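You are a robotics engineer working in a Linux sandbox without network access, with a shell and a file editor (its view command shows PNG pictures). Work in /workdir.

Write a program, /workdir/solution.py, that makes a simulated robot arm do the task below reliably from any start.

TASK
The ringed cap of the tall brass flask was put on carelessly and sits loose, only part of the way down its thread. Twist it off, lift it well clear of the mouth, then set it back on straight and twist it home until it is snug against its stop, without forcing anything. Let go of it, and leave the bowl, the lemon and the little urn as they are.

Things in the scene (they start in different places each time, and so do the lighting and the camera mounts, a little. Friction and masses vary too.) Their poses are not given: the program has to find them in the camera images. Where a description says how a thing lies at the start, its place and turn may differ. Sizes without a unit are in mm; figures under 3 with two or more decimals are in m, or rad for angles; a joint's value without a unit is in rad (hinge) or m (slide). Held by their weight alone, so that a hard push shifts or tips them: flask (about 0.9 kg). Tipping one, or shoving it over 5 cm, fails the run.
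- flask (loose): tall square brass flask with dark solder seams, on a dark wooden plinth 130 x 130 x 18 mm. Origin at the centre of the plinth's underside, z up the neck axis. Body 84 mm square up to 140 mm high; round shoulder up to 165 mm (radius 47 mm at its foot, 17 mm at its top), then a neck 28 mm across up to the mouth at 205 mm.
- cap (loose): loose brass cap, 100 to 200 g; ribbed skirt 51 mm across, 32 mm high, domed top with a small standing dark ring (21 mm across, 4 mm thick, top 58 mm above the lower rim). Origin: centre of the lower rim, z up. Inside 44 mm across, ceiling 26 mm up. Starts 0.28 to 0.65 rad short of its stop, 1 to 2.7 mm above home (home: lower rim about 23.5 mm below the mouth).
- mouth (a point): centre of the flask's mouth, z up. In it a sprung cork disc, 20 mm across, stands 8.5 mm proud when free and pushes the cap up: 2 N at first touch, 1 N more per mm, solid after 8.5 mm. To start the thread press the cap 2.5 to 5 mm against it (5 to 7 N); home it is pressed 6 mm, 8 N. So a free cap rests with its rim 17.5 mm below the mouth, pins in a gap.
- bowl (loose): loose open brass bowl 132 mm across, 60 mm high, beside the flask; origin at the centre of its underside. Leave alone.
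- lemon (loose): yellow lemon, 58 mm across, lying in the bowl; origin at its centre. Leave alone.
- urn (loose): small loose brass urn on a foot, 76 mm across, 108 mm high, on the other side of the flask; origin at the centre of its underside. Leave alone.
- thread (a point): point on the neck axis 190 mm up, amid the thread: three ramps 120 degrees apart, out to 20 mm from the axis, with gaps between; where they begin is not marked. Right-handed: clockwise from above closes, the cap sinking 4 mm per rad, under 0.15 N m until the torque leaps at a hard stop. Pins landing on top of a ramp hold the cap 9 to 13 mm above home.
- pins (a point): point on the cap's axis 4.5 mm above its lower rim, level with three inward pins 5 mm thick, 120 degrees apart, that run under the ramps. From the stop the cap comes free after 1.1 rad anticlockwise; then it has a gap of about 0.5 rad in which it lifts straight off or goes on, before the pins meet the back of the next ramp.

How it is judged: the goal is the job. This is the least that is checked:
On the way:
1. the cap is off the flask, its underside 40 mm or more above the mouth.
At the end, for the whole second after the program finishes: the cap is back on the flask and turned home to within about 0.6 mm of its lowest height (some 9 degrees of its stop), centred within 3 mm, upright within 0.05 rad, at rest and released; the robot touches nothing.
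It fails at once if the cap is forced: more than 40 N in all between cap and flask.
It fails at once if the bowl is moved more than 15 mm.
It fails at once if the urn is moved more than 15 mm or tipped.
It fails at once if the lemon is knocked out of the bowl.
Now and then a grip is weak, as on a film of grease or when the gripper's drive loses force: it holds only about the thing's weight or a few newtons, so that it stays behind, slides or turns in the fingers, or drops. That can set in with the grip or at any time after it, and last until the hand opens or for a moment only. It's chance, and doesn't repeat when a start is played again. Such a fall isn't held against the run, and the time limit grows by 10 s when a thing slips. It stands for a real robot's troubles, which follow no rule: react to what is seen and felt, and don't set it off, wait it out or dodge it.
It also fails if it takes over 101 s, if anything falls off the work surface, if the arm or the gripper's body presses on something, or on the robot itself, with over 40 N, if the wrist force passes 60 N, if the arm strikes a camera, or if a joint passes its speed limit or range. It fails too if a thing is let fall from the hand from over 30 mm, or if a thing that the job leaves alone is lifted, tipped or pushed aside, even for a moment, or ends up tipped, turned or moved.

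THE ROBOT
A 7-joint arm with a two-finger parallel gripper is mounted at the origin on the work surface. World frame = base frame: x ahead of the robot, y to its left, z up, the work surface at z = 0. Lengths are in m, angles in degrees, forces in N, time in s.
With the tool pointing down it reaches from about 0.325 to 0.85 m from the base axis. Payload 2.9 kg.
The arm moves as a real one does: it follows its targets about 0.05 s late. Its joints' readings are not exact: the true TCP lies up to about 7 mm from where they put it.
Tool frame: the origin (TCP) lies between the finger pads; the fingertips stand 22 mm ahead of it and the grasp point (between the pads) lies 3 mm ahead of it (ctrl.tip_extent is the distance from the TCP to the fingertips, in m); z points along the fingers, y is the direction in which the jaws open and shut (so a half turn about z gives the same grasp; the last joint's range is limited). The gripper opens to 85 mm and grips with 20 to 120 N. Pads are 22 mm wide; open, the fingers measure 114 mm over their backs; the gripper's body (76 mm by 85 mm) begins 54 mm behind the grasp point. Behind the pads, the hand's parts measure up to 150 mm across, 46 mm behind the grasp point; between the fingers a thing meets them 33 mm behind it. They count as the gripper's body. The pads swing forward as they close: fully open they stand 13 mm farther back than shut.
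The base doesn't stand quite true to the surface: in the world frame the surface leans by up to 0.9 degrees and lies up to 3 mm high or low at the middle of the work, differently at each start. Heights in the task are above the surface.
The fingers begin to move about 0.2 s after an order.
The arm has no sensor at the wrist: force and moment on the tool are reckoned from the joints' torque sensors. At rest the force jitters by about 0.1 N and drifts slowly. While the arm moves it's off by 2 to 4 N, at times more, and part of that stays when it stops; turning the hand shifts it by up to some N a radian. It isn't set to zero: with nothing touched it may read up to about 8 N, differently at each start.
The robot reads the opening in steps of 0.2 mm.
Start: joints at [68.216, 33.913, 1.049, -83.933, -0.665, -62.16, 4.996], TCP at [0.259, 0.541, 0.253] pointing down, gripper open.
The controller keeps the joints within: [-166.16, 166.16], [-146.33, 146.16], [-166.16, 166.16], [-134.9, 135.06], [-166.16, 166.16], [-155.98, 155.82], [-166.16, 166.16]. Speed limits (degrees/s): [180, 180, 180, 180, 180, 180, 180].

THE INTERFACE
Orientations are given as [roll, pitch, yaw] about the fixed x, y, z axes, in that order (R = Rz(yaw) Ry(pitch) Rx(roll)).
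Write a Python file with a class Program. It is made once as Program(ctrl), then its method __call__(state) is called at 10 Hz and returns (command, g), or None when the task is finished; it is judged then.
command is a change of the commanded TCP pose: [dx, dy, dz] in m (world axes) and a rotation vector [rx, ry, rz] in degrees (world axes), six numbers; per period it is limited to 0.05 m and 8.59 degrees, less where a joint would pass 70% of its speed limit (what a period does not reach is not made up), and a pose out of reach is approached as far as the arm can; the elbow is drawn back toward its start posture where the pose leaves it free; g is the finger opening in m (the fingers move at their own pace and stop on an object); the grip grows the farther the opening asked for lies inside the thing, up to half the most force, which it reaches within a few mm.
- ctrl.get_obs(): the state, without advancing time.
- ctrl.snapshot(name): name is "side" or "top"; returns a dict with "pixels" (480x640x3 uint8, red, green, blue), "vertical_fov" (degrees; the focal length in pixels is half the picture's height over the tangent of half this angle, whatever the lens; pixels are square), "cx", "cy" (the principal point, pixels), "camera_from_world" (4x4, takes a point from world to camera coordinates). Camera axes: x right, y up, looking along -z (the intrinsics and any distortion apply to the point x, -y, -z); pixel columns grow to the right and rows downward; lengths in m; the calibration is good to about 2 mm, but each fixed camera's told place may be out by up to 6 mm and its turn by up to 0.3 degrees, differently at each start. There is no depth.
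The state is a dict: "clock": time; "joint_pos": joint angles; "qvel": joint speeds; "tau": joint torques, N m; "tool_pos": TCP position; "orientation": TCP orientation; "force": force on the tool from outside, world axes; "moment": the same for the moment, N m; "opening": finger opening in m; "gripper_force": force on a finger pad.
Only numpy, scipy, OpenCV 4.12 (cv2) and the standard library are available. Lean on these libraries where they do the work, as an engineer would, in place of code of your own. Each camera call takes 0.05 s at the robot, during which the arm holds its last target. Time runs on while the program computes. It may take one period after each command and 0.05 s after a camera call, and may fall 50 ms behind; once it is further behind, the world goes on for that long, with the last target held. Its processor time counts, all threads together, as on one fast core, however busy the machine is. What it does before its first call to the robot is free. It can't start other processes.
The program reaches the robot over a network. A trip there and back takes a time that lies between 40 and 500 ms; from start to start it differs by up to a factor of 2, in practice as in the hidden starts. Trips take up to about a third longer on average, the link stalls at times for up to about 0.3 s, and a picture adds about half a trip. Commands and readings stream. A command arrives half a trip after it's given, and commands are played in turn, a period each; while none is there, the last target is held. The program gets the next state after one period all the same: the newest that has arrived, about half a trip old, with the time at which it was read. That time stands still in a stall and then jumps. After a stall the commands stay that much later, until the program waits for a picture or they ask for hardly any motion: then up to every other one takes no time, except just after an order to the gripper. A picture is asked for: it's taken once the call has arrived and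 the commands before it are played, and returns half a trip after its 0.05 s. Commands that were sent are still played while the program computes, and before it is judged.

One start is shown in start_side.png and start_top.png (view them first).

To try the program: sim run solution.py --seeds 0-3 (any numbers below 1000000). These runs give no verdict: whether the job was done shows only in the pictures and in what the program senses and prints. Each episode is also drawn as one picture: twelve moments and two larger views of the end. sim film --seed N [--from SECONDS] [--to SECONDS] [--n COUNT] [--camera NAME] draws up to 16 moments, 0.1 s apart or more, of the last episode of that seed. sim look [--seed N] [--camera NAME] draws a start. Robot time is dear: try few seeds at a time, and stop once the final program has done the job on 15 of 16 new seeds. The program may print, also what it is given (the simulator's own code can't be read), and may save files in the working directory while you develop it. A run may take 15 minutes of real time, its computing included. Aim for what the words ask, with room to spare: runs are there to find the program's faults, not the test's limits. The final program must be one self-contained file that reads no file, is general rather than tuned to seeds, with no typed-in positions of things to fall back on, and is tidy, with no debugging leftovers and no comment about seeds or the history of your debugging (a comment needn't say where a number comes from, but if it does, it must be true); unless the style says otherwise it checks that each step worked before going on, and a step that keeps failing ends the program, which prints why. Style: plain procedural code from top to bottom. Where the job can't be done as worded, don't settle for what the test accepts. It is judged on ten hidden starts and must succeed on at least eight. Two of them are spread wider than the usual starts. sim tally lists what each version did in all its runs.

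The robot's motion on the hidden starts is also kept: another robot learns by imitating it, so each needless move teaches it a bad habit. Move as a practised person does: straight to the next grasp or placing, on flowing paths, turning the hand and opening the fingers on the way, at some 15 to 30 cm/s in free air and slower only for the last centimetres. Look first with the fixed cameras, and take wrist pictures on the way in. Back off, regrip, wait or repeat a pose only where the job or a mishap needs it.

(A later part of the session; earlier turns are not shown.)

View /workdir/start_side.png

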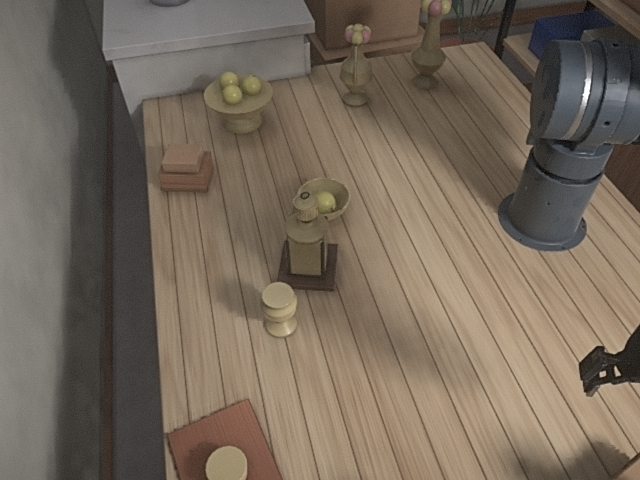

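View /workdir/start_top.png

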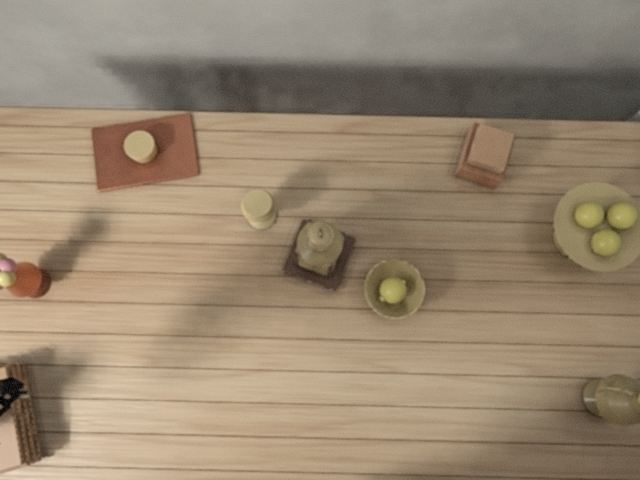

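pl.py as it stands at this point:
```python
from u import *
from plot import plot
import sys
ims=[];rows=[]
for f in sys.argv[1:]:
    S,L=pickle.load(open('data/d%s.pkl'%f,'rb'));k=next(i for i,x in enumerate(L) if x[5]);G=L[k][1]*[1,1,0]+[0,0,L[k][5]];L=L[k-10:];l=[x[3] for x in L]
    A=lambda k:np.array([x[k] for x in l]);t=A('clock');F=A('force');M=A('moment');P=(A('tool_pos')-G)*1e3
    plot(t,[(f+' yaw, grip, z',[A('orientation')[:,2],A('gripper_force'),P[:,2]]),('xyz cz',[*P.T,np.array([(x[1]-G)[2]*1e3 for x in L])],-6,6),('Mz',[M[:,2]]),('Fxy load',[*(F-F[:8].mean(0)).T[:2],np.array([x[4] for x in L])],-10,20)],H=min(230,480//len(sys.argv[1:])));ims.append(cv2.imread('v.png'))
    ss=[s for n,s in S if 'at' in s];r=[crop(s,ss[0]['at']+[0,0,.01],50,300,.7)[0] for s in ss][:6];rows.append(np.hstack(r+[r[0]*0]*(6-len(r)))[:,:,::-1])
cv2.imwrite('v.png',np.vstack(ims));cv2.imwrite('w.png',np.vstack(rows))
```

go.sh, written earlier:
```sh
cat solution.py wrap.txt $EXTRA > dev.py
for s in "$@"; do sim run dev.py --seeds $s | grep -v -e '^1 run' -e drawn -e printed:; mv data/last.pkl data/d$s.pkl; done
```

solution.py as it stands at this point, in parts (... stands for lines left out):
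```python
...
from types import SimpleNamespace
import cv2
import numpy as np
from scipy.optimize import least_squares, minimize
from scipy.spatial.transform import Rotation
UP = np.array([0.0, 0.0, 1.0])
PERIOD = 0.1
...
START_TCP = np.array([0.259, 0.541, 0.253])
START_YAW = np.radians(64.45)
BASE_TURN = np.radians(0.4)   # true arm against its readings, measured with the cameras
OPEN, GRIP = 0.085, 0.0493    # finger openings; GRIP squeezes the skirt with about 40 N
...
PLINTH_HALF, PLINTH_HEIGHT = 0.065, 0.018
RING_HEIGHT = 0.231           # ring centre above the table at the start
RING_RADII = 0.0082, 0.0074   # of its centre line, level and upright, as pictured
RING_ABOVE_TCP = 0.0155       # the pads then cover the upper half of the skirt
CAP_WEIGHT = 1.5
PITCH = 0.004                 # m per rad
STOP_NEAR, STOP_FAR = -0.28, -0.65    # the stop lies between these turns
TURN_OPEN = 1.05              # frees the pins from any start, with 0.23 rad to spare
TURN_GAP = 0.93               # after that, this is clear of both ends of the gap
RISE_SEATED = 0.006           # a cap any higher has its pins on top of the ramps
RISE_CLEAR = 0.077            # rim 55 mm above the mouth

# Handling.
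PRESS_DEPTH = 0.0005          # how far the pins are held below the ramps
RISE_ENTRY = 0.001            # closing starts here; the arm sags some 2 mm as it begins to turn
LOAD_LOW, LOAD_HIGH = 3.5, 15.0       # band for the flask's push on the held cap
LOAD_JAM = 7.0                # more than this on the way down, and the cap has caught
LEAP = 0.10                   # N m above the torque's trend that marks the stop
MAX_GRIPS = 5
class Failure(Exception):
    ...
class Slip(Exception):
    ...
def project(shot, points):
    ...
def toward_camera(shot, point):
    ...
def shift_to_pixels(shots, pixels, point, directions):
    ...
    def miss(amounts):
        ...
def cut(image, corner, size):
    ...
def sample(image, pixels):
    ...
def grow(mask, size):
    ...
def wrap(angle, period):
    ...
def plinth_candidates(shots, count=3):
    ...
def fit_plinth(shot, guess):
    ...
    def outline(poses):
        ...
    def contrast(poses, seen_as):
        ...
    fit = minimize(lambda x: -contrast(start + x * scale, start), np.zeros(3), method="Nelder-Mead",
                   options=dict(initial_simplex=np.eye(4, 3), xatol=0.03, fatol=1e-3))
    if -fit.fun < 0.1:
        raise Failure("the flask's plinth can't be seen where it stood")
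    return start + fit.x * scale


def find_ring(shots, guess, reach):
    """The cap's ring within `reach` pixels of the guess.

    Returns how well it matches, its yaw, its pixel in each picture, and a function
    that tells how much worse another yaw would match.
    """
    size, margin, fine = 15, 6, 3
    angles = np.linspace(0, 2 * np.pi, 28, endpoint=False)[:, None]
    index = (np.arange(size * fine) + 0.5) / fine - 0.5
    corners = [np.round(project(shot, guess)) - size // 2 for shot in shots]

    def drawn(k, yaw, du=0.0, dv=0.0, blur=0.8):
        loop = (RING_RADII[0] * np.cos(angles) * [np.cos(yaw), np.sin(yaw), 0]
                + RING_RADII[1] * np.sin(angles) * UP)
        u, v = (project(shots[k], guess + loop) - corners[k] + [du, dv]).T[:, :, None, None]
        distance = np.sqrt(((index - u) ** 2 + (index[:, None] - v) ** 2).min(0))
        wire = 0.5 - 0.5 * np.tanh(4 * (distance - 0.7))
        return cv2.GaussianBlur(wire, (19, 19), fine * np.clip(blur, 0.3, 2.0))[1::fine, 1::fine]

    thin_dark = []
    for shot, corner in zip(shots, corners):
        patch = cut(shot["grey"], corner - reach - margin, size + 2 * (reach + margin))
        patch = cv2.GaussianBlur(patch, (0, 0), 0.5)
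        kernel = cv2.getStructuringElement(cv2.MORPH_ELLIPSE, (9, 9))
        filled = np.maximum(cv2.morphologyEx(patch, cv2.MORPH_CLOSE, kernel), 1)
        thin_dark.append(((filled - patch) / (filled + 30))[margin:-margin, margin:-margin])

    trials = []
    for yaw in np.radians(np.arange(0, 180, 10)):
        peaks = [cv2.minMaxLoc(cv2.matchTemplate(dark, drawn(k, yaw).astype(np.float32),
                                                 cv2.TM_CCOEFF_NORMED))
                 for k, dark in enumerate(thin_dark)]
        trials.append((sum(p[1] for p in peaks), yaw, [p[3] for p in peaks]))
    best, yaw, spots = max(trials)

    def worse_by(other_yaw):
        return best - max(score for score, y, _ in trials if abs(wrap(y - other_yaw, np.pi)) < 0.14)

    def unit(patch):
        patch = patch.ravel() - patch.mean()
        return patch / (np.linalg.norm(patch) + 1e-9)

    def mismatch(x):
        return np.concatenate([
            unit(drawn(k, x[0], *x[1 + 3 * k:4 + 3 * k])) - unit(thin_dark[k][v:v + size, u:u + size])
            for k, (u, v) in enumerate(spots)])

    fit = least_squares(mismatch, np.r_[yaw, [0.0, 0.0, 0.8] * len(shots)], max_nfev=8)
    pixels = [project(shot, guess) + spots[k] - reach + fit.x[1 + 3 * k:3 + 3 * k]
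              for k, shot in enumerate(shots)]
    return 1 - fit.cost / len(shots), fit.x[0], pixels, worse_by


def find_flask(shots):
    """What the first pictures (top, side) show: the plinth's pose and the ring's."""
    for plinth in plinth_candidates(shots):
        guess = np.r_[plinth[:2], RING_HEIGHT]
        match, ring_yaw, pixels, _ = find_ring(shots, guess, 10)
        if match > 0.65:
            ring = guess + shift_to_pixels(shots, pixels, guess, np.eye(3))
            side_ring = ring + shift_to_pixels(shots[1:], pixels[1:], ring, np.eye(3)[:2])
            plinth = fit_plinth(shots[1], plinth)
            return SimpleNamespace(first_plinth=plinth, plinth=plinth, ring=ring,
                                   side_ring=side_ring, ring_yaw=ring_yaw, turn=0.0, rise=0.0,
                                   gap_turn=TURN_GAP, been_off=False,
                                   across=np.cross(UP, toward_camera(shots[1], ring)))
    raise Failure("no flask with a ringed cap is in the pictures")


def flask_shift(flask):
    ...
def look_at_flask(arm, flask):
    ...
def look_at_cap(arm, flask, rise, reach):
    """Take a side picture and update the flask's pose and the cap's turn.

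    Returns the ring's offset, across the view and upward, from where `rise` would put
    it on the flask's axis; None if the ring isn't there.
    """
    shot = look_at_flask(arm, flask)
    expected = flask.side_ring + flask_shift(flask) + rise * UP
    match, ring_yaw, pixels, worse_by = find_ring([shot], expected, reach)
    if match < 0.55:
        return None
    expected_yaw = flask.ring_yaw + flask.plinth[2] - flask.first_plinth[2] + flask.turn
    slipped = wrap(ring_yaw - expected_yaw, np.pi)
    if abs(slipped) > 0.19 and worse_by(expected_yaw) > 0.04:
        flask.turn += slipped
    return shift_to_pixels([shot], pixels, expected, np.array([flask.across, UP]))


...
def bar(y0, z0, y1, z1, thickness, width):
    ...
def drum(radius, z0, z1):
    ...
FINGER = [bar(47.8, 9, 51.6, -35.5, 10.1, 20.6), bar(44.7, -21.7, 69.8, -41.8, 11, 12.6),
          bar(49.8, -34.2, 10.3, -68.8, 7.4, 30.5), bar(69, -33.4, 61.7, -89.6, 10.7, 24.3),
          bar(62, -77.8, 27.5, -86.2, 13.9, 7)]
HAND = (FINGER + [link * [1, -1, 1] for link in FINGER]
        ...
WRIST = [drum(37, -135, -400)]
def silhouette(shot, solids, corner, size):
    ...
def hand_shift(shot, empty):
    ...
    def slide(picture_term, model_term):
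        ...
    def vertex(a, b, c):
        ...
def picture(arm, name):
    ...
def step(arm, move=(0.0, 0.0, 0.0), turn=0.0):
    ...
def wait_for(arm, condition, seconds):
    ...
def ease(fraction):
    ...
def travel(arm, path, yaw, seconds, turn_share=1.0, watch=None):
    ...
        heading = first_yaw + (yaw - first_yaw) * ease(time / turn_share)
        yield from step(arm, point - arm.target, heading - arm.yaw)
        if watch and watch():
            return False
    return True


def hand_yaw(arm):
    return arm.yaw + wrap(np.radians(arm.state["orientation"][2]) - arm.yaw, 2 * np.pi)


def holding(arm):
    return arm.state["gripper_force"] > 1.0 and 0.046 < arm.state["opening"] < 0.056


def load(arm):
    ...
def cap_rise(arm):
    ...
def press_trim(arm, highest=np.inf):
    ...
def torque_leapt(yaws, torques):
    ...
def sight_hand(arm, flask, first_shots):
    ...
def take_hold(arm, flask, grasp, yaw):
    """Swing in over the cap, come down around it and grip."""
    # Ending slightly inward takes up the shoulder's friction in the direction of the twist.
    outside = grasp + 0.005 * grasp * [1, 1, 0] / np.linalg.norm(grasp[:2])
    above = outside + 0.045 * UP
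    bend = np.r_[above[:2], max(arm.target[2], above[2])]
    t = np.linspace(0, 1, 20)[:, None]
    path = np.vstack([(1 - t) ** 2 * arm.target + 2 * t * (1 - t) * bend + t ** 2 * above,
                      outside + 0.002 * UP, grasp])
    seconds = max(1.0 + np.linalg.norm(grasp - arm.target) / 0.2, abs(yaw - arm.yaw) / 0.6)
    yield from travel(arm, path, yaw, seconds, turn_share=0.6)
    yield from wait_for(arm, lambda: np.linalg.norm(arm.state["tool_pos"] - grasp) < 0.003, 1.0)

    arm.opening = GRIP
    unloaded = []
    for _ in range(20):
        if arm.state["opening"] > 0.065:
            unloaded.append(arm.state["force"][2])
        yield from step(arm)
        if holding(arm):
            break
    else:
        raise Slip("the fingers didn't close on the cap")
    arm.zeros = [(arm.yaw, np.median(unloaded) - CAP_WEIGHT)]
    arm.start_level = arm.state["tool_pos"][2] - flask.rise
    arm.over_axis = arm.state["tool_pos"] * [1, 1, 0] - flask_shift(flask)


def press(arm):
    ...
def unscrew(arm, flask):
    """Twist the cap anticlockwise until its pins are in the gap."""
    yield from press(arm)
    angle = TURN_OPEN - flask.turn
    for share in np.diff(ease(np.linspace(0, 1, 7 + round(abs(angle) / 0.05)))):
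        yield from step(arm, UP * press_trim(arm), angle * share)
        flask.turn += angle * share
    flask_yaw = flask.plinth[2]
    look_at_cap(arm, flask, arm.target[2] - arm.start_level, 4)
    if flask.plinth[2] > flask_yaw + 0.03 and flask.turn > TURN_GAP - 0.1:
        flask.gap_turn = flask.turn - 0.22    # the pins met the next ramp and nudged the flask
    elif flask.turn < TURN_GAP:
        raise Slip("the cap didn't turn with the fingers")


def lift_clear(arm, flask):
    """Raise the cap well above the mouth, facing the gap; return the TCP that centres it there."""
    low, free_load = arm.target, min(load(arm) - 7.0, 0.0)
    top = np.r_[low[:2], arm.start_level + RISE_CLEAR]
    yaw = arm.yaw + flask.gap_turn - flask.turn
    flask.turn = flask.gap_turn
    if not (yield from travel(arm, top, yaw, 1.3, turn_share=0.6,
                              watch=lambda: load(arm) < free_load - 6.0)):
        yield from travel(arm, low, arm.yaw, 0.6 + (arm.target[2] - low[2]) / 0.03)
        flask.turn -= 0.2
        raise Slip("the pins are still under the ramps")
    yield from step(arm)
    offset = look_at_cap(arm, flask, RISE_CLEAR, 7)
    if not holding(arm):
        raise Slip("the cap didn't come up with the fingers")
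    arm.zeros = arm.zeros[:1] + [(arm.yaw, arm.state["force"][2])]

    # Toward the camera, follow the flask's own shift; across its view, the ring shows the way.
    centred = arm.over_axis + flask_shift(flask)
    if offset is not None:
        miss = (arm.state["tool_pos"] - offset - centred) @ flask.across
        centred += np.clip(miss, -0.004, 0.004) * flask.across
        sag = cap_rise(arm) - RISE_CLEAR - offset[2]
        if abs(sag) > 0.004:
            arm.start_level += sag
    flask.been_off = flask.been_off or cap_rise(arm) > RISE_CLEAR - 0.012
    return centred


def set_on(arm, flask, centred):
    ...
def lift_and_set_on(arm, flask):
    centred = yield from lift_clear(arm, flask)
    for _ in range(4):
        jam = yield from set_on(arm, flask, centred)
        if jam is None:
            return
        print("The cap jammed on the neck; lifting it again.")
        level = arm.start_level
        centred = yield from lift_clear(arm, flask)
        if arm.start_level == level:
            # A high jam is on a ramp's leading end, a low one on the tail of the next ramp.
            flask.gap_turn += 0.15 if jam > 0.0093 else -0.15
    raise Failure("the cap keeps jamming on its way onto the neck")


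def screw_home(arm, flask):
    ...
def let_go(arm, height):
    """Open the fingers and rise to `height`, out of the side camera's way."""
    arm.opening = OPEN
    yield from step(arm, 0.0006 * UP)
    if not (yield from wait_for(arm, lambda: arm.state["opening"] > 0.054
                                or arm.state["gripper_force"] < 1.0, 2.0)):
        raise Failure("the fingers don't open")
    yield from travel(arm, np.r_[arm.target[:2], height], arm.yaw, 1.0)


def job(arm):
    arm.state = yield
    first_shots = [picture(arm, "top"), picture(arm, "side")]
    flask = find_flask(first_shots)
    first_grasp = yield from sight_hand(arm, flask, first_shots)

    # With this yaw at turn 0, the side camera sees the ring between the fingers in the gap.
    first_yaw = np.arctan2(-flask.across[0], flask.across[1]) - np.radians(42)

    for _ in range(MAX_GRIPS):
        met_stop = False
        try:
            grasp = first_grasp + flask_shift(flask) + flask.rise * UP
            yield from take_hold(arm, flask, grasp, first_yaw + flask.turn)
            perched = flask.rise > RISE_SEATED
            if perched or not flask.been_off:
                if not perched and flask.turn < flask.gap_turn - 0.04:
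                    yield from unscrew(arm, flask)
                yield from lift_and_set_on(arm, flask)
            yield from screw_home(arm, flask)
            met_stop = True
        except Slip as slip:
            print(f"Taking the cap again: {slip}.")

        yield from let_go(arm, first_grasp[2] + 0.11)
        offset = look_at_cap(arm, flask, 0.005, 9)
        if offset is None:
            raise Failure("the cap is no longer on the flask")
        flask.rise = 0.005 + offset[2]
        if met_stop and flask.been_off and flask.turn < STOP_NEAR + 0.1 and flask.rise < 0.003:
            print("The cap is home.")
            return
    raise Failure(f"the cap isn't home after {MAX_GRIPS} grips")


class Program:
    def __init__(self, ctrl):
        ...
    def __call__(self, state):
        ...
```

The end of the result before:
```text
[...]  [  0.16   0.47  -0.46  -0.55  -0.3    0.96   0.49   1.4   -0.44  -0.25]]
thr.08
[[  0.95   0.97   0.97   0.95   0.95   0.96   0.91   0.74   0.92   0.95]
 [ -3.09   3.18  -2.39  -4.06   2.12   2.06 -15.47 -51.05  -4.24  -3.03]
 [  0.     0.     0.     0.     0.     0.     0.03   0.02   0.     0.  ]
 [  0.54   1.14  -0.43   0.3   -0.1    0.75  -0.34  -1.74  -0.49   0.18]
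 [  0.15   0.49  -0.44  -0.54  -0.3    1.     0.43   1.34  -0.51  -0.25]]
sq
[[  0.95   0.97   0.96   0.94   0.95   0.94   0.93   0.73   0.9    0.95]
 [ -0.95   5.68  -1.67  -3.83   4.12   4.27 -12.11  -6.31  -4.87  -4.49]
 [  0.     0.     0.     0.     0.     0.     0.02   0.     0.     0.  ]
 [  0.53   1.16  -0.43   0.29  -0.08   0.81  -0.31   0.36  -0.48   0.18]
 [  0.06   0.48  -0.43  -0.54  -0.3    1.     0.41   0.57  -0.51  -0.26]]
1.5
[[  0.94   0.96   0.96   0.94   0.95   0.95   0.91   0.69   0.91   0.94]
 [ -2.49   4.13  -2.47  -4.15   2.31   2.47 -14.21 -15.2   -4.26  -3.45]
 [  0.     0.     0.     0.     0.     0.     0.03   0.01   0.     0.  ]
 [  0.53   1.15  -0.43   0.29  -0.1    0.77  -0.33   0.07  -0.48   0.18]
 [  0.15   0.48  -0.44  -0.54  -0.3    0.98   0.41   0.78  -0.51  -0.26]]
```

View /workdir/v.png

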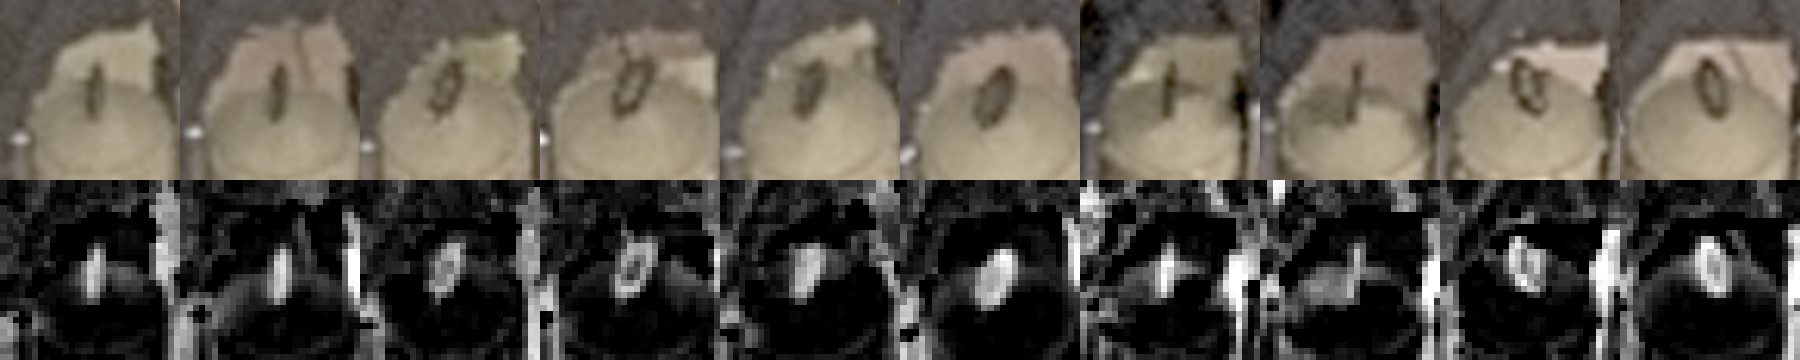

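```bash
cd /workdir; python3 - <<'E'
s=open('solution.py').read()
def rep(a,b):
    global s
    assert a in s,a
    s=s.replace(a,b)
def between(a,b,new):
    global s
    i=s.index(a);j=s.index(b,i);s=s[:i]+new+s[j:]
between("def find_ring(","    size, margin, fine",'''def find_ring(shots, guess, reach, likely_yaw=None):
    """The cap's ring within `reach` pixels of the guess: match, yaw, and its pixel per picture.

    One view tells the yaw only roughly, so `likely_yaw` stands unless another fits clearly better.
    """
''')
rep("thin_dark.append(((filled - patch) / (filled + 30))[margin:-margin, margin:-margin])","thin_dark.append(((filled - patch) / (filled + 30))[margin:-margin, margin:-margin] ** 2)")
between("        trials.append((sum","    def unit(",'''        likely = likely_yaw is not None and abs(wrap(yaw - likely_yaw, np.pi)) < 0.14
        trials.append((sum(p[1] for p in peaks) + 0.06 * likely, likely, yaw, [p[3] for p in peaks]))
    _, likely, yaw, spots = max(trials)

''')
rep("fit.x[0], pixels, worse_by\n","likely_yaw if likely else fit.x[0], pixels\n")
rep("match, ring_yaw, pixels, _ = find_ring(shots","match, ring_yaw, pixels = find_ring(shots")
between("    match, ring_yaw, pixels, worse_by =","    return shift_to_pixels([shot], pixels, expected",'''    expected_yaw = flask.ring_yaw + flask.plinth[2] - flask.first_plinth[2] + flask.turn
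    match, ring_yaw, pixels = find_ring([shot], expected, reach, expected_yaw)
    if match < 0.55:
        return None
    if match > 0.75:
        flask.turn += wrap(ring_yaw - expected_yaw, np.pi)
''')
rep("flask.turn > TURN_GAP - 0.1:","flask.turn > 0.6:")
rep('''    return arm.state["gripper_force"] > 1.0 and 0.046 < arm.state["opening"] < 0.056
''','''    """Whether the cap is between the closed fingers, however weakly they hold it."""
    return arm.state["gripper_force"] > 0.3 or GRIP + 0.0006 < arm.state["opening"] < 0.053
''')
rep('''        if holding(arm):
            break
''','''        if arm.state["gripper_force"] > 0.3 and arm.state["opening"] < 0.056:
            break
''')
rep('''            arm.start_level += sag
    flask.been_off = flask.been_off or cap_rise(arm) > RISE_CLEAR - 0.012
''','''            arm.start_level += sag
    if not flask.been_off and cap_rise(arm) < RISE_CLEAR - 0.008:
        yield from travel(arm, centred + (arm.start_level + RISE_CLEAR) * UP, arm.yaw, 0.5)
    flask.been_off = flask.been_off or holding(arm)
''')
open('solution.py','w').write(s)
w=open('wrap.txt').read()
w=w.replace("r=_fr(*a);_S[-1][1]['ring']=r[:3];","r=_fr(*a);_S[-1][1]['ring']=r;")
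open('wrap.txt','w').write(w)
E
cat > jam.txt <<'E'
_so2=set_on;_n=[0]
def set_on(arm,flask,c):
    _n[0]+=1
    if _n[0]==1:
        yield from travel(arm,arm.target,arm.yaw-0.42,0.8)
        j=yield from _so2(arm,flask,c)
        if j is not None: flask.turn-=0.0; yield from travel(arm,arm.target+0.02*UP,arm.yaw,0.5); yield from travel(arm,arm.target,arm.yaw+0.42,0.8); flask.gap_turn-=0.15*(1 if j>0.0093 else -1)
        return j
    return (yield from _so2(arm,flask,c+[0,0.004,0] if _n[0]==2 else c))
E
cat > drop.txt <<'E'
_d=[0]
def _hook(s,r):
    if 'lift_clear' in s.tag and s.arm.target[2]-s.arm.start_level>0.07 and _d[0]==0: _d[0]=1
    if 0<_d[0]<5: _d[0]+=1; return r[0],0.053
    return r
Program.hook=_hook
E
EXTRA=jam.txt bash go.sh 12; EXTRA=drop.txt bash go.sh 13; python3 pl.py 12 13
```

View /workdir/v.png

View /workdir/w.png

```text
seed 12: ran (39.38 s, 0.52 s of it while the program computed)
  peaks (forces smoothed over 0.04 s; joint_speed as a share of its limit): {'wrist_N': 17.17, 'joint_speed': 0.22}
    t9.8 flask [-0.2  0.3  0. ] turn 1.05->1.05 seen 1.05 match 0.86 [ 0.8 -0.2  3.5]
    t11.7 flask [ 0.4 -0.8 -0.1] turn 0.93->0.93 seen 0.93 match 0.83 [-1.2  0.2  1.8]
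      centring [ 1.2 -0.9]
      JAM 0.010677972303664823
    The cap jammed on the neck; lifting it again.
    t19.2 flask [ 0.1 -0.9 -0.3] turn 0.78->0.78 seen 0.78 match 0.86 [ 1.1 -0.2  1.3]
      centring [-0.8  4. ]
      JAM 0.012104623160364592
    The cap jammed on the neck; lifting it again.
    t24.2 flask [-0.7  0.3  0.1] turn 0.93->0.92 seen 0.92 match 0.86 [-0.   0.  -2.1]
      centring [-0.5 -2.8]
    t35.0 stop? flask [-0.7  0.3  0.1] -0.34
    t35.9 stop? flask [-0.4  1.4 -3. ] -0.35
    t37.9 flask [-0.6  3.5 -5. ] turn -0.35->-0.31 seen -0.31 match 0.92 [ 0.6 -0.1 -5.7]
    The cap is home.
seed 13: ran (70.66 s, 0.87 s of it while the program computed)
  peaks (forces smoothed over 0.04 s; joint_speed as a share of its limit): {'wrist_N': 11.77, 'joint_speed': 0.38}
    t9.5 flask [-0.  -0.1  0. ] turn 1.05->1.05 seen 1.05 match 0.95 [ 0.5 -0.1  1.1]
    t11.4 flask [-0.2 -3.1 -0.8] turn 0.93->0.94 seen 1.88 match 0.49 None
      centring [ 0.4 -2.7]
    Taking the cap again: the cap dropped from the fingers.
    t14.0 flask [-0.4 -3.1 -0.6] turn 0.93->0.93 seen 0.27 match 0.66 [-4.2  0.8  8.8]
    t18.6 flask [-0.3 -1.2 -2.8] turn 0.93->0.97 seen 2.08 match 0.51 None
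      centring [0.3 2.1]
      JAM 0.010742263130812474
    The cap jammed on the neck; lifting it again.
    t23.7 flask [-4.  -0.5 -5.8] turn 0.93->0.98 seen 2.02 match 0.50 None
      centring [-3.6  0.7]
      JAM 0.010313207787081724
    The cap jammed on the neck; lifting it again.
    t29.0 flask [-8.6 -2.7 -6.2] turn 1.08->1.09 seen 1.09 match 0.60 [ 11.8  -2.2 -13.6]
      centring [-8.5 -1.5]
      JAM 0.00713551685021524
    The cap jammed on the neck; lifting it again.
    t34.9 flask [-13.8   4.1  -5.3] turn 1.08->1.06 seen 1.06 match 0.86 [ -7.5   1.4 -21.4]
    Taking the cap again: the cap didn't come up with the fingers.
    t36.4 flask [-13.8   4.1  -5.3] turn 1.06->1.06 seen 1.06 match 0.58 [ 3.4 -0.6 23. ]
    Taking the cap again: the fingers didn't close on the cap.
    t41.5 flask [-13.8   4.1  -5.3] turn 1.06->1.06 seen 1.06 match 0.59 [-0.2  0.  29.8]
    Taking the cap again: the fingers didn't close on the cap.
    t46.6 flask [-13.7   4.2  -5.2] turn 1.06->1.56 seen 1.56 match 0.78 [13.8 -2.6  4.3]
    t50.8 flask [-10.7   1.   -6.8] turn 1.08->1.11 seen 0.32 match 0.54 None
      centring [ 2.2 -2.8]
      JAM 0.008943355161306427
    The cap jammed on the neck; lifting it again.
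    t56.2 flask [-14.4  -7.5  -6.2] turn 1.08->1.07 seen -0.38 match 0.41 None
      centring [-3.7 -8.4]
      JAM 0.029429673495936753
    The cap jammed on the neck; lifting it again.
    t59.3 flask [-17.9 -12.4  -6.1] turn 0.93->1.73 seen 1.73 match 0.79 [-7.9  1.5 -7.8]
      centring [ 0.4 -5.7]
      JAM 0.010798579286039278
    The cap jammed on the neck; lifting it again.
    t63.9 flask [-21.2 -13.9  -6.1] turn 0.93->0.93 seen 1.63 match 0.44 None
      centring [-7.2 -0.8]
      JAM 0.011743131468174378
    The cap jammed on the neck; lifting it again.
    t69.2 flask [-31.  -16.8  -5.6] turn 1.08->1.07 seen 1.95 match 0.43 None
    Stopped: the cap keeps jamming on its way onto the neck.
```

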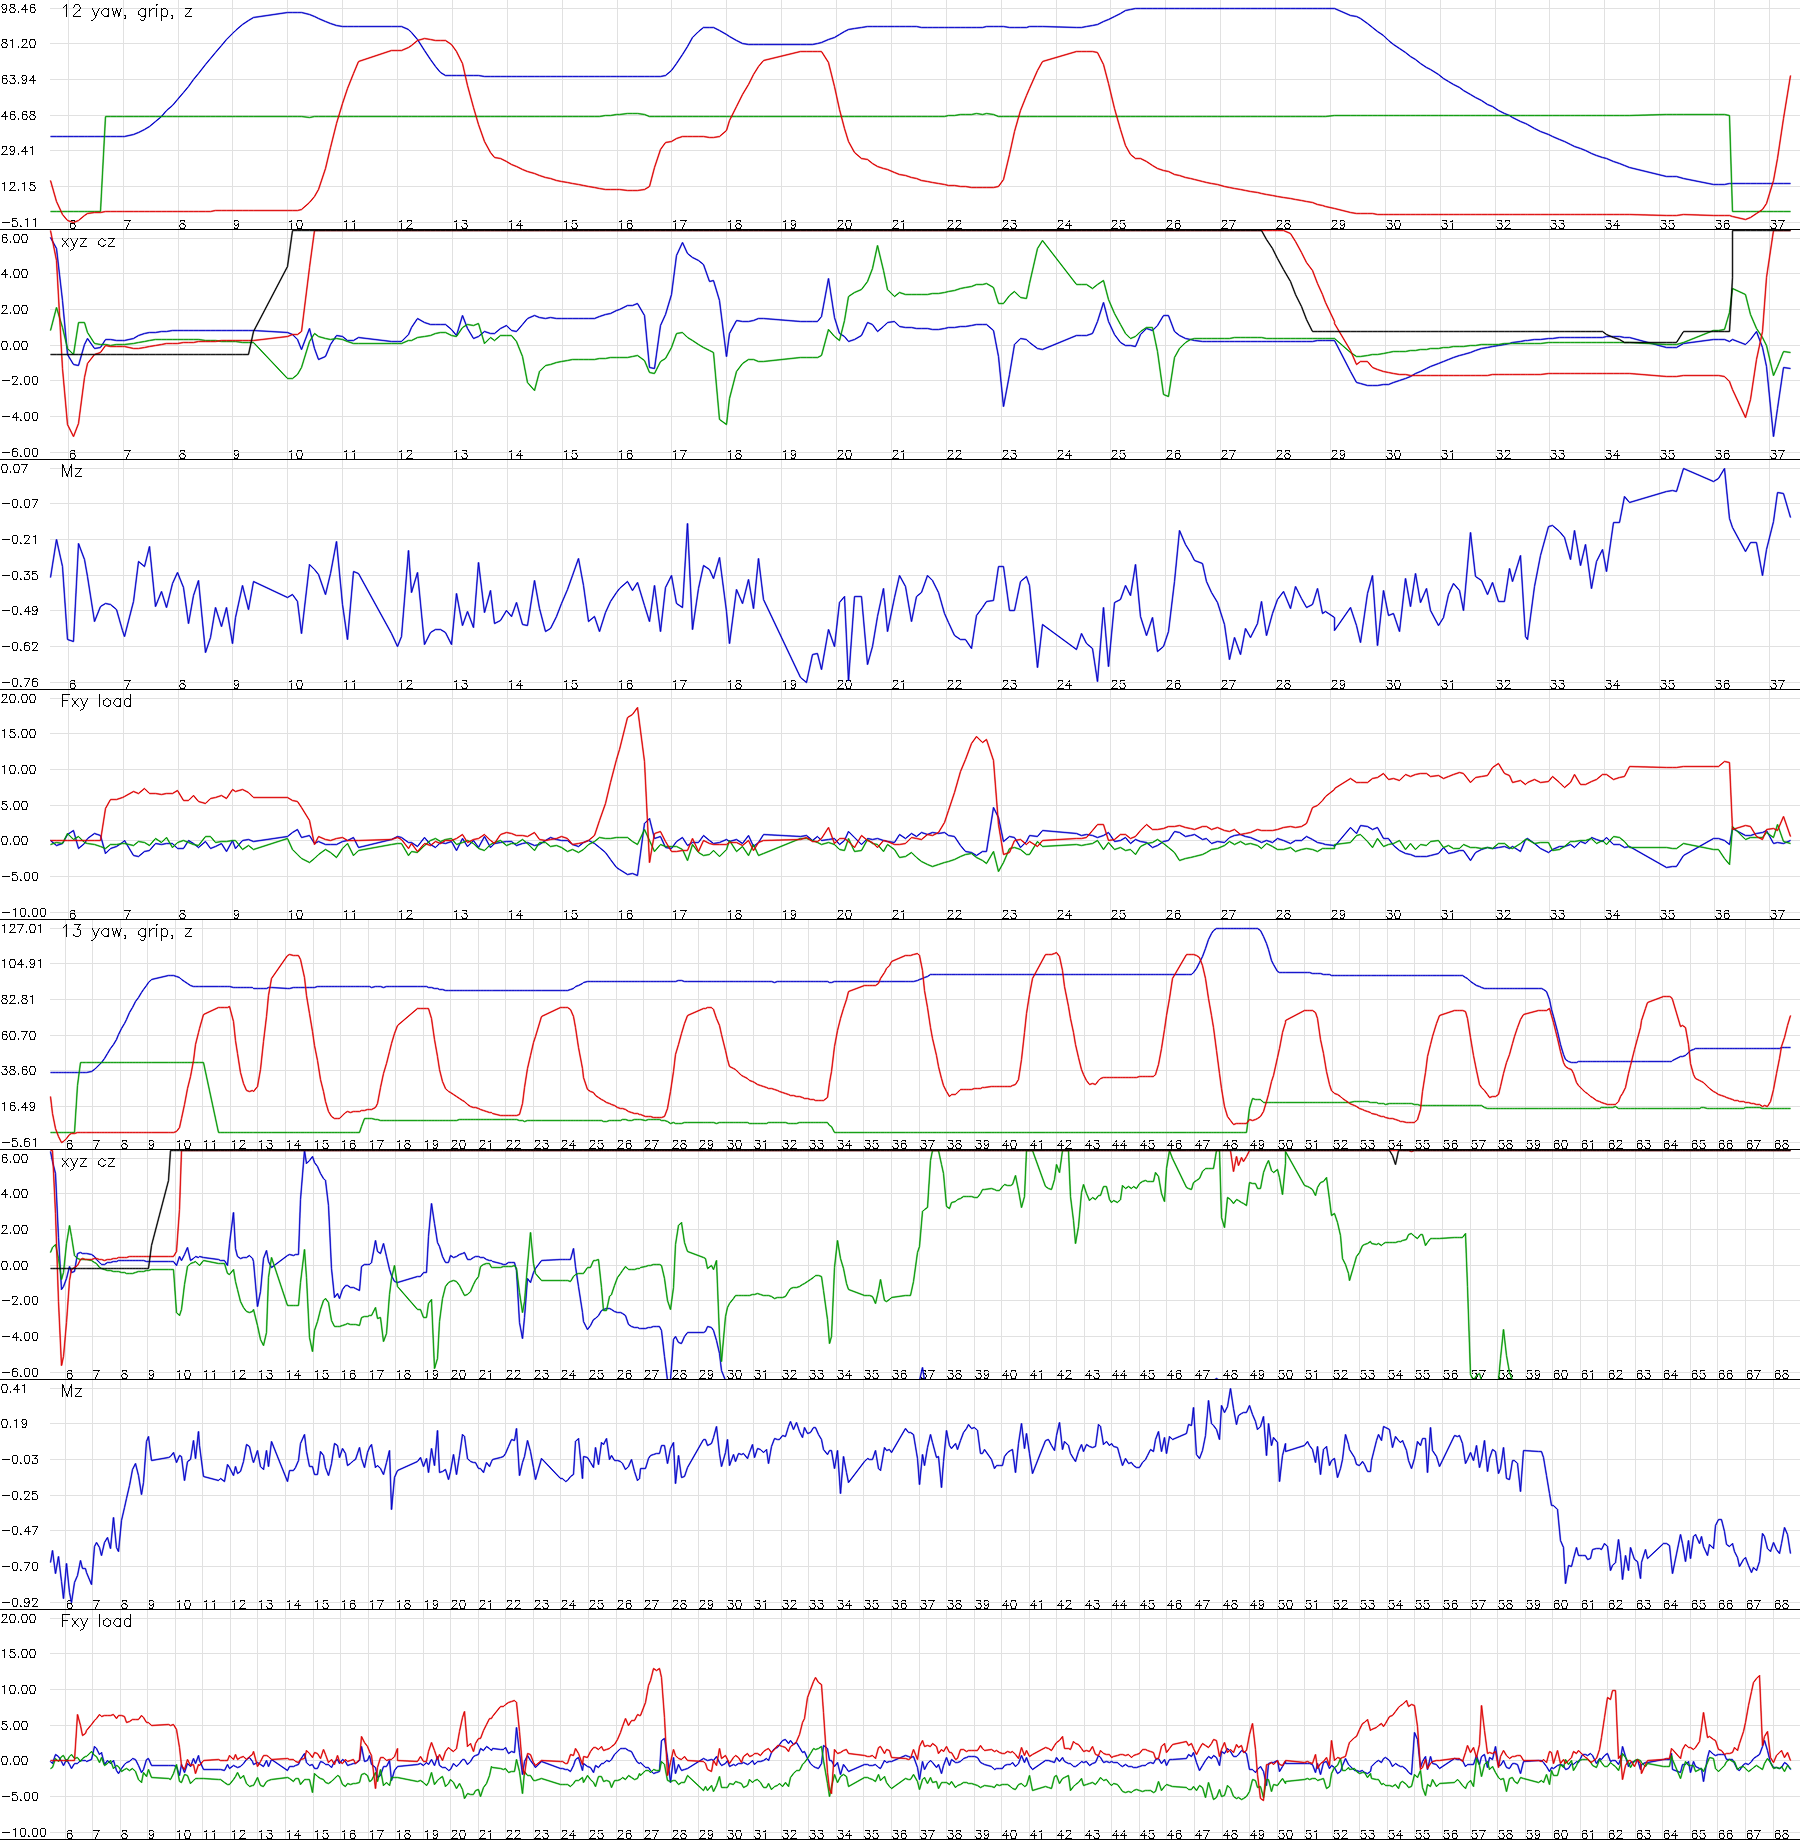

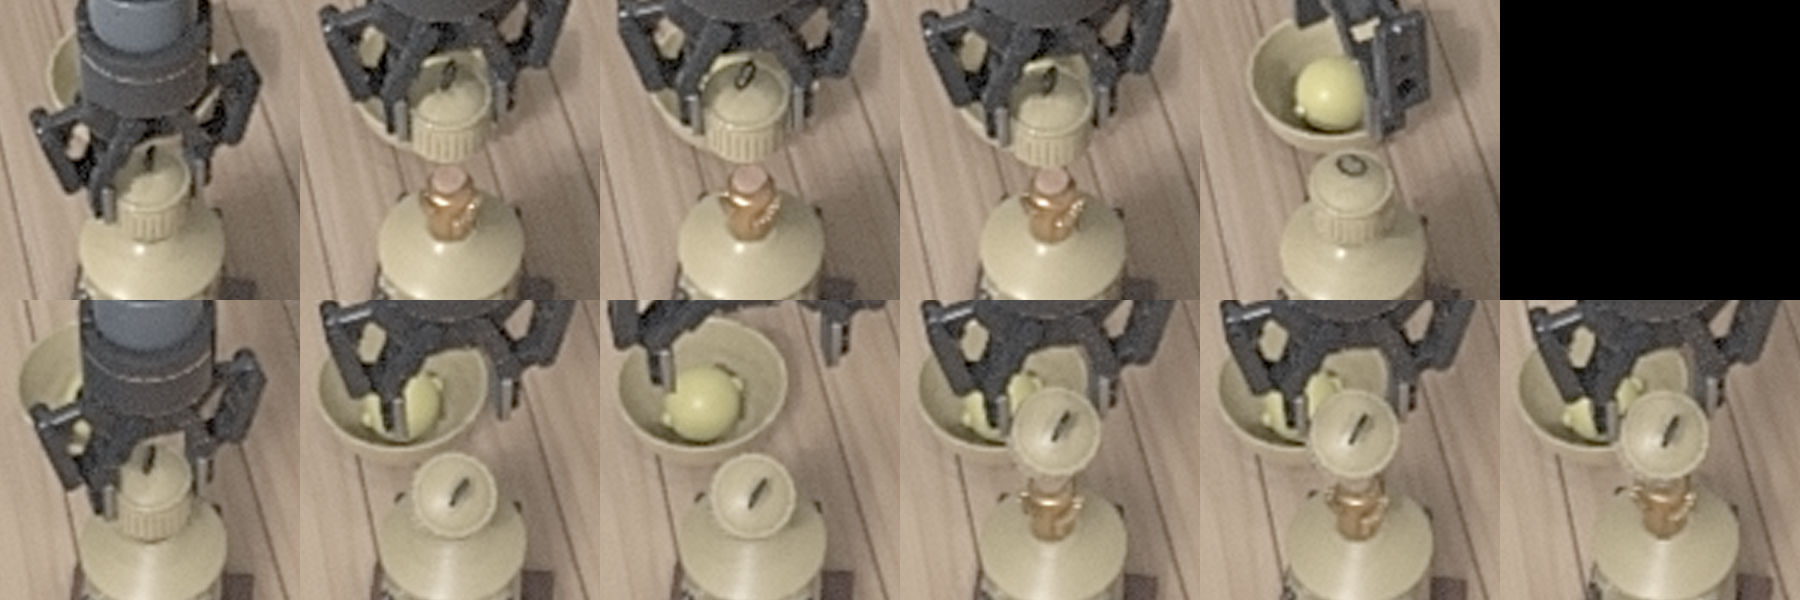

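```bash
cd /workdir; python3 - <<'E'
s=open('solution.py').read()
def rep(a,b):
    global s
    assert a in s,a
    s=s.replace(a,b)
def between(a,b,new):
    global s
    i=s.index(a);j=s.index(b,i);s=s[:i]+new+s[j:]
rep("RISE_CLEAR = 0.077            # rim 55 mm above the mouth","RISE_CLEAR = 0.074            # rim 52 mm above the mouth")
rep("if match < 0.55:","if match < 0.65:")
rep("if match > 0.75:","if match > 0.8:")
rep('''    for share in np.diff(ease(np.linspace(0, 1, 7 + round(abs(angle) / 0.05)))):
        yield from step(arm, UP * press_trim(arm), angle * share)
''','''    shares = np.diff(ease(np.linspace(0, 1, 7 + round(abs(angle) / 0.05))))
    # As the twist ends the base joint reverses late and the hand drifts to the right: lean left.
    lean = 0.0004 * np.cross(UP, outward(arm.target))
    for k, share in enumerate(shares):
        yield from step(arm, UP * press_trim(arm) + lean * (k >= len(shares) - 4), angle * share)
''')
rep("top = np.r_[low[:2], arm.start_level + RISE_CLEAR]","top = arm.over_axis + flask_shift(flask) + (arm.start_level + RISE_CLEAR) * UP")
rep("def hand_yaw(arm):",'''def outward(point):
    """Level unit vector away from the robot's base."""
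    return point * [1, 1, 0] / np.linalg.norm(point[:2])


def hand_yaw(arm):''')
rep("0.005 * grasp * [1, 1, 0] / np.linalg.norm(grasp[:2])","0.005 * outward(grasp)")
rep('''def job(arm):''','''def look_at_resting_cap(arm, flask):
    """Look at the released cap and note its rise; return whether it sits upright on the neck."""
    offset = look_at_cap(arm, flask, 0.005, 7)
    if offset is None or abs(offset @ flask.across) > 0.005 or not -0.011 < offset[2] < 0.011:
        return False
    flask.rise = 0.005 + offset[2]
    return True


def square_up(arm, seat, yaw):
    """Nudge a cap that fell askew toward the neck's axis by nearly closing the fingers round it."""
    height = arm.target[2]
    yield from travel(arm, seat + 0.055 * UP, yaw, max(0.8, abs(yaw - arm.yaw) / 0.9))
    free = arm.state["force"][2]
    if (yield from travel(arm, seat, yaw, 2.0, watch=lambda: arm.state["force"][2] > free + 7.0)):
        for arm.opening in np.linspace(0.078, 0.053, 9):
            yield from step(arm)
        yield from wait_for(arm, lambda: arm.state["opening"] < 0.054, 0.8)
    yield from let_go(arm, height)


def job(arm):''')
between("        offset = look_at_cap(arm, flask, 0.005, 9)","        if met_stop and",'''        nudges = 0
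        while not look_at_resting_cap(arm, flask):
            if nudges == 4:
                raise Failure("the cap doesn't sit upright on the flask")
            print("The cap isn't seen upright on the neck; squaring it up.")
            seat = first_grasp + flask_shift(flask) + 0.008 * UP
            yield from square_up(arm, seat, first_yaw + np.radians(42 - 90 * (nudges % 2 == 0)))
            nudges, met_stop = nudges + 1, False
''')
rep('''arm.state["opening"] > 0.054
                                or arm.state["gripper_force"] < 1.0, 2.0)''','''arm.state["opening"] > 0.056, 2.0)''')
open('solution.py','w').write(s)
E
cat > drop.txt <<'E'
_d=[0]
def _hook(s,r):
    if 'lift_clear' in s.tag and s.arm.target[2]-s.arm.start_level>0.06 and _d[0]==0: _d[0]=1
    if 0<_d[0]<3: _d[0]+=1; return r[0],0.054
    return r
Program.hook=_hook
E
EXTRA=drop.txt bash go.sh 13 14 15; python3 pl.py 13 14 15
```

View /workdir/w.png

```text
seed 13: ran (39.02 s, 0.58 s of it while the program computed)
  peaks (forces smoothed over 0.04 s; joint_speed as a share of its limit): {'wrist_N': 9.07, 'joint_speed': 0.17}
    t9.5 flask [-0.  -0.1  0. ] turn 1.05->1.05 seen 1.05 match 0.96 [ 0.7 -0.1  0.8]
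    t11.5 flask [-0.1 -1.   0. ] turn 0.93->1.23 seen 1.23 match 0.89 [  4.8  -0.9 -24.6]
    Taking the cap again: the cap didn't come up with the fingers.
    t13.5 flask [-0.1 -1.  -0. ] turn 1.23->1.23 seen 1.23 match 0.94 [ 0.2 -0.  -1.9]
    t18.4 flask [0.9 0.1 0. ] turn 0.93->0.64 seen 0.64 match 0.94 [-0.2  0.   0.2]
      centring [0.7 1.1]
    t29.4 stop? flask [ 0.7  3.7 -9.7] -0.2
    Taking the cap again: the cap didn't stay pressed down while it turned.
    t31.3 flask [  1.7   1.4 -10.4] turn -0.20->-0.19 seen -0.19 match 0.86 [-0.   0.  -6.7]
    t35.7 stop? flask [  2.    2.6 -16.2] -0.25
    t37.5 flask [  2.3   2.6 -16.3] turn -0.25->-0.25 seen -0.25 match 0.90 [-0.5  0.1 -5.6]
    The cap is home.
seed 14: ran (32.83 s, 0.52 s of it while the program computed)
  peaks (forces smoothed over 0.04 s; joint_speed as a share of its limit): {'wrist_N': 9.25, 'joint_speed': 0.16}
    t9.2 flask [ 0.2 -0.  -0.1] turn 1.05->1.05 seen 1.05 match 0.88 [ 0.6 -0.2  2.3]
    t10.9 flask [ 0.2 -0.  -0.1] turn 0.93->0.93 seen 0.58 match 0.55 None
    Taking the cap again: the cap didn't come up with the fingers.
    t12.8 flask [ 0.2 -0.  -0.1] turn 0.93->0.93 seen 0.93 match 0.90 [-0.7  0.3 -0.6]
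    t17.0 flask [1.3 0.1 0.3] turn 0.93->0.92 seen 0.92 match 0.90 [-2.1  0.7  0.7]
      centring [ 2.4 -0.4]
    t28.4 stop? flask [ 0.9 -0.2  0.1] -0.5
    t29.5 stop? flask [ 1.8  1.1 -2.5] -0.58
    t31.3 flask [ 1.7  1.9 -3. ] turn -0.58->-0.57 seen -0.57 match 0.96 [ 0.6 -0.2 -6.8]
    The cap is home.
seed 15: ran (37.34 s, 0.68 s of it while the program computed)
  peaks (forces smoothed over 0.04 s; joint_speed as a share of its limit): {'wrist_N': 8.92, 'joint_speed': 0.17}
    t10.1 flask [0.2 0.3 0.1] turn 1.05->1.05 seen 1.05 match 0.80 [ 0.6 -0.1  2.3]
    t11.9 flask [0.5 0.  0.2] turn 0.93->0.93 seen 1.68 match 0.76 [ 1.5 -0.2 11.1]
    Taking the cap again: the cap didn't come up with the fingers.
    t13.7 flask [0.6 0.4 0.2] turn 0.93->0.93 seen 0.93 match 0.87 [-4.   0.6  8.8]
    t17.7 flask [ 5.   1.  -0.4] turn 0.93->0.94 seen 0.94 match 0.74 [-5.2  0.7 -1.3]
      centring [5.5 0.4]
      JAM 0.011219803616939972
    The cap jammed on the neck; lifting it again.
    t22.6 flask [ 6.2  0.5 -0.5] turn 0.93->0.93 seen 0.93 match 0.82 [-3.   0.4 -3.2]
      centring [ 2.9 -0.7]
      JAM 0.00979887285623865
    The cap jammed on the neck; lifting it again.
    t27.9 flask [ 6.9 -0.6 -0.3] turn 1.08->1.08 seen 1.08 match 0.80 [-1.3  0.2 -3.9]
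      centring [ 1.2 -1.2]
      JAM 0.017444680597822892
    The cap jammed on the neck; lifting it again.
    t31.8 flask [ 7.6 -0.3 -0.5] turn 1.08->1.08 seen 1.08 match 0.88 [-1.3  0.2  2. ]
      centring [1.5 0.2]
      JAM 0.016872887476450132
    The cap jammed on the neck; lifting it again.
    t35.9 flask [ 8.7 -0.1 -0.5] turn 1.23->1.23 seen 1.23 match 0.84 [-0.7  0.1  2.1]
    Stopped: the cap keeps jamming on its way onto the neck.
```

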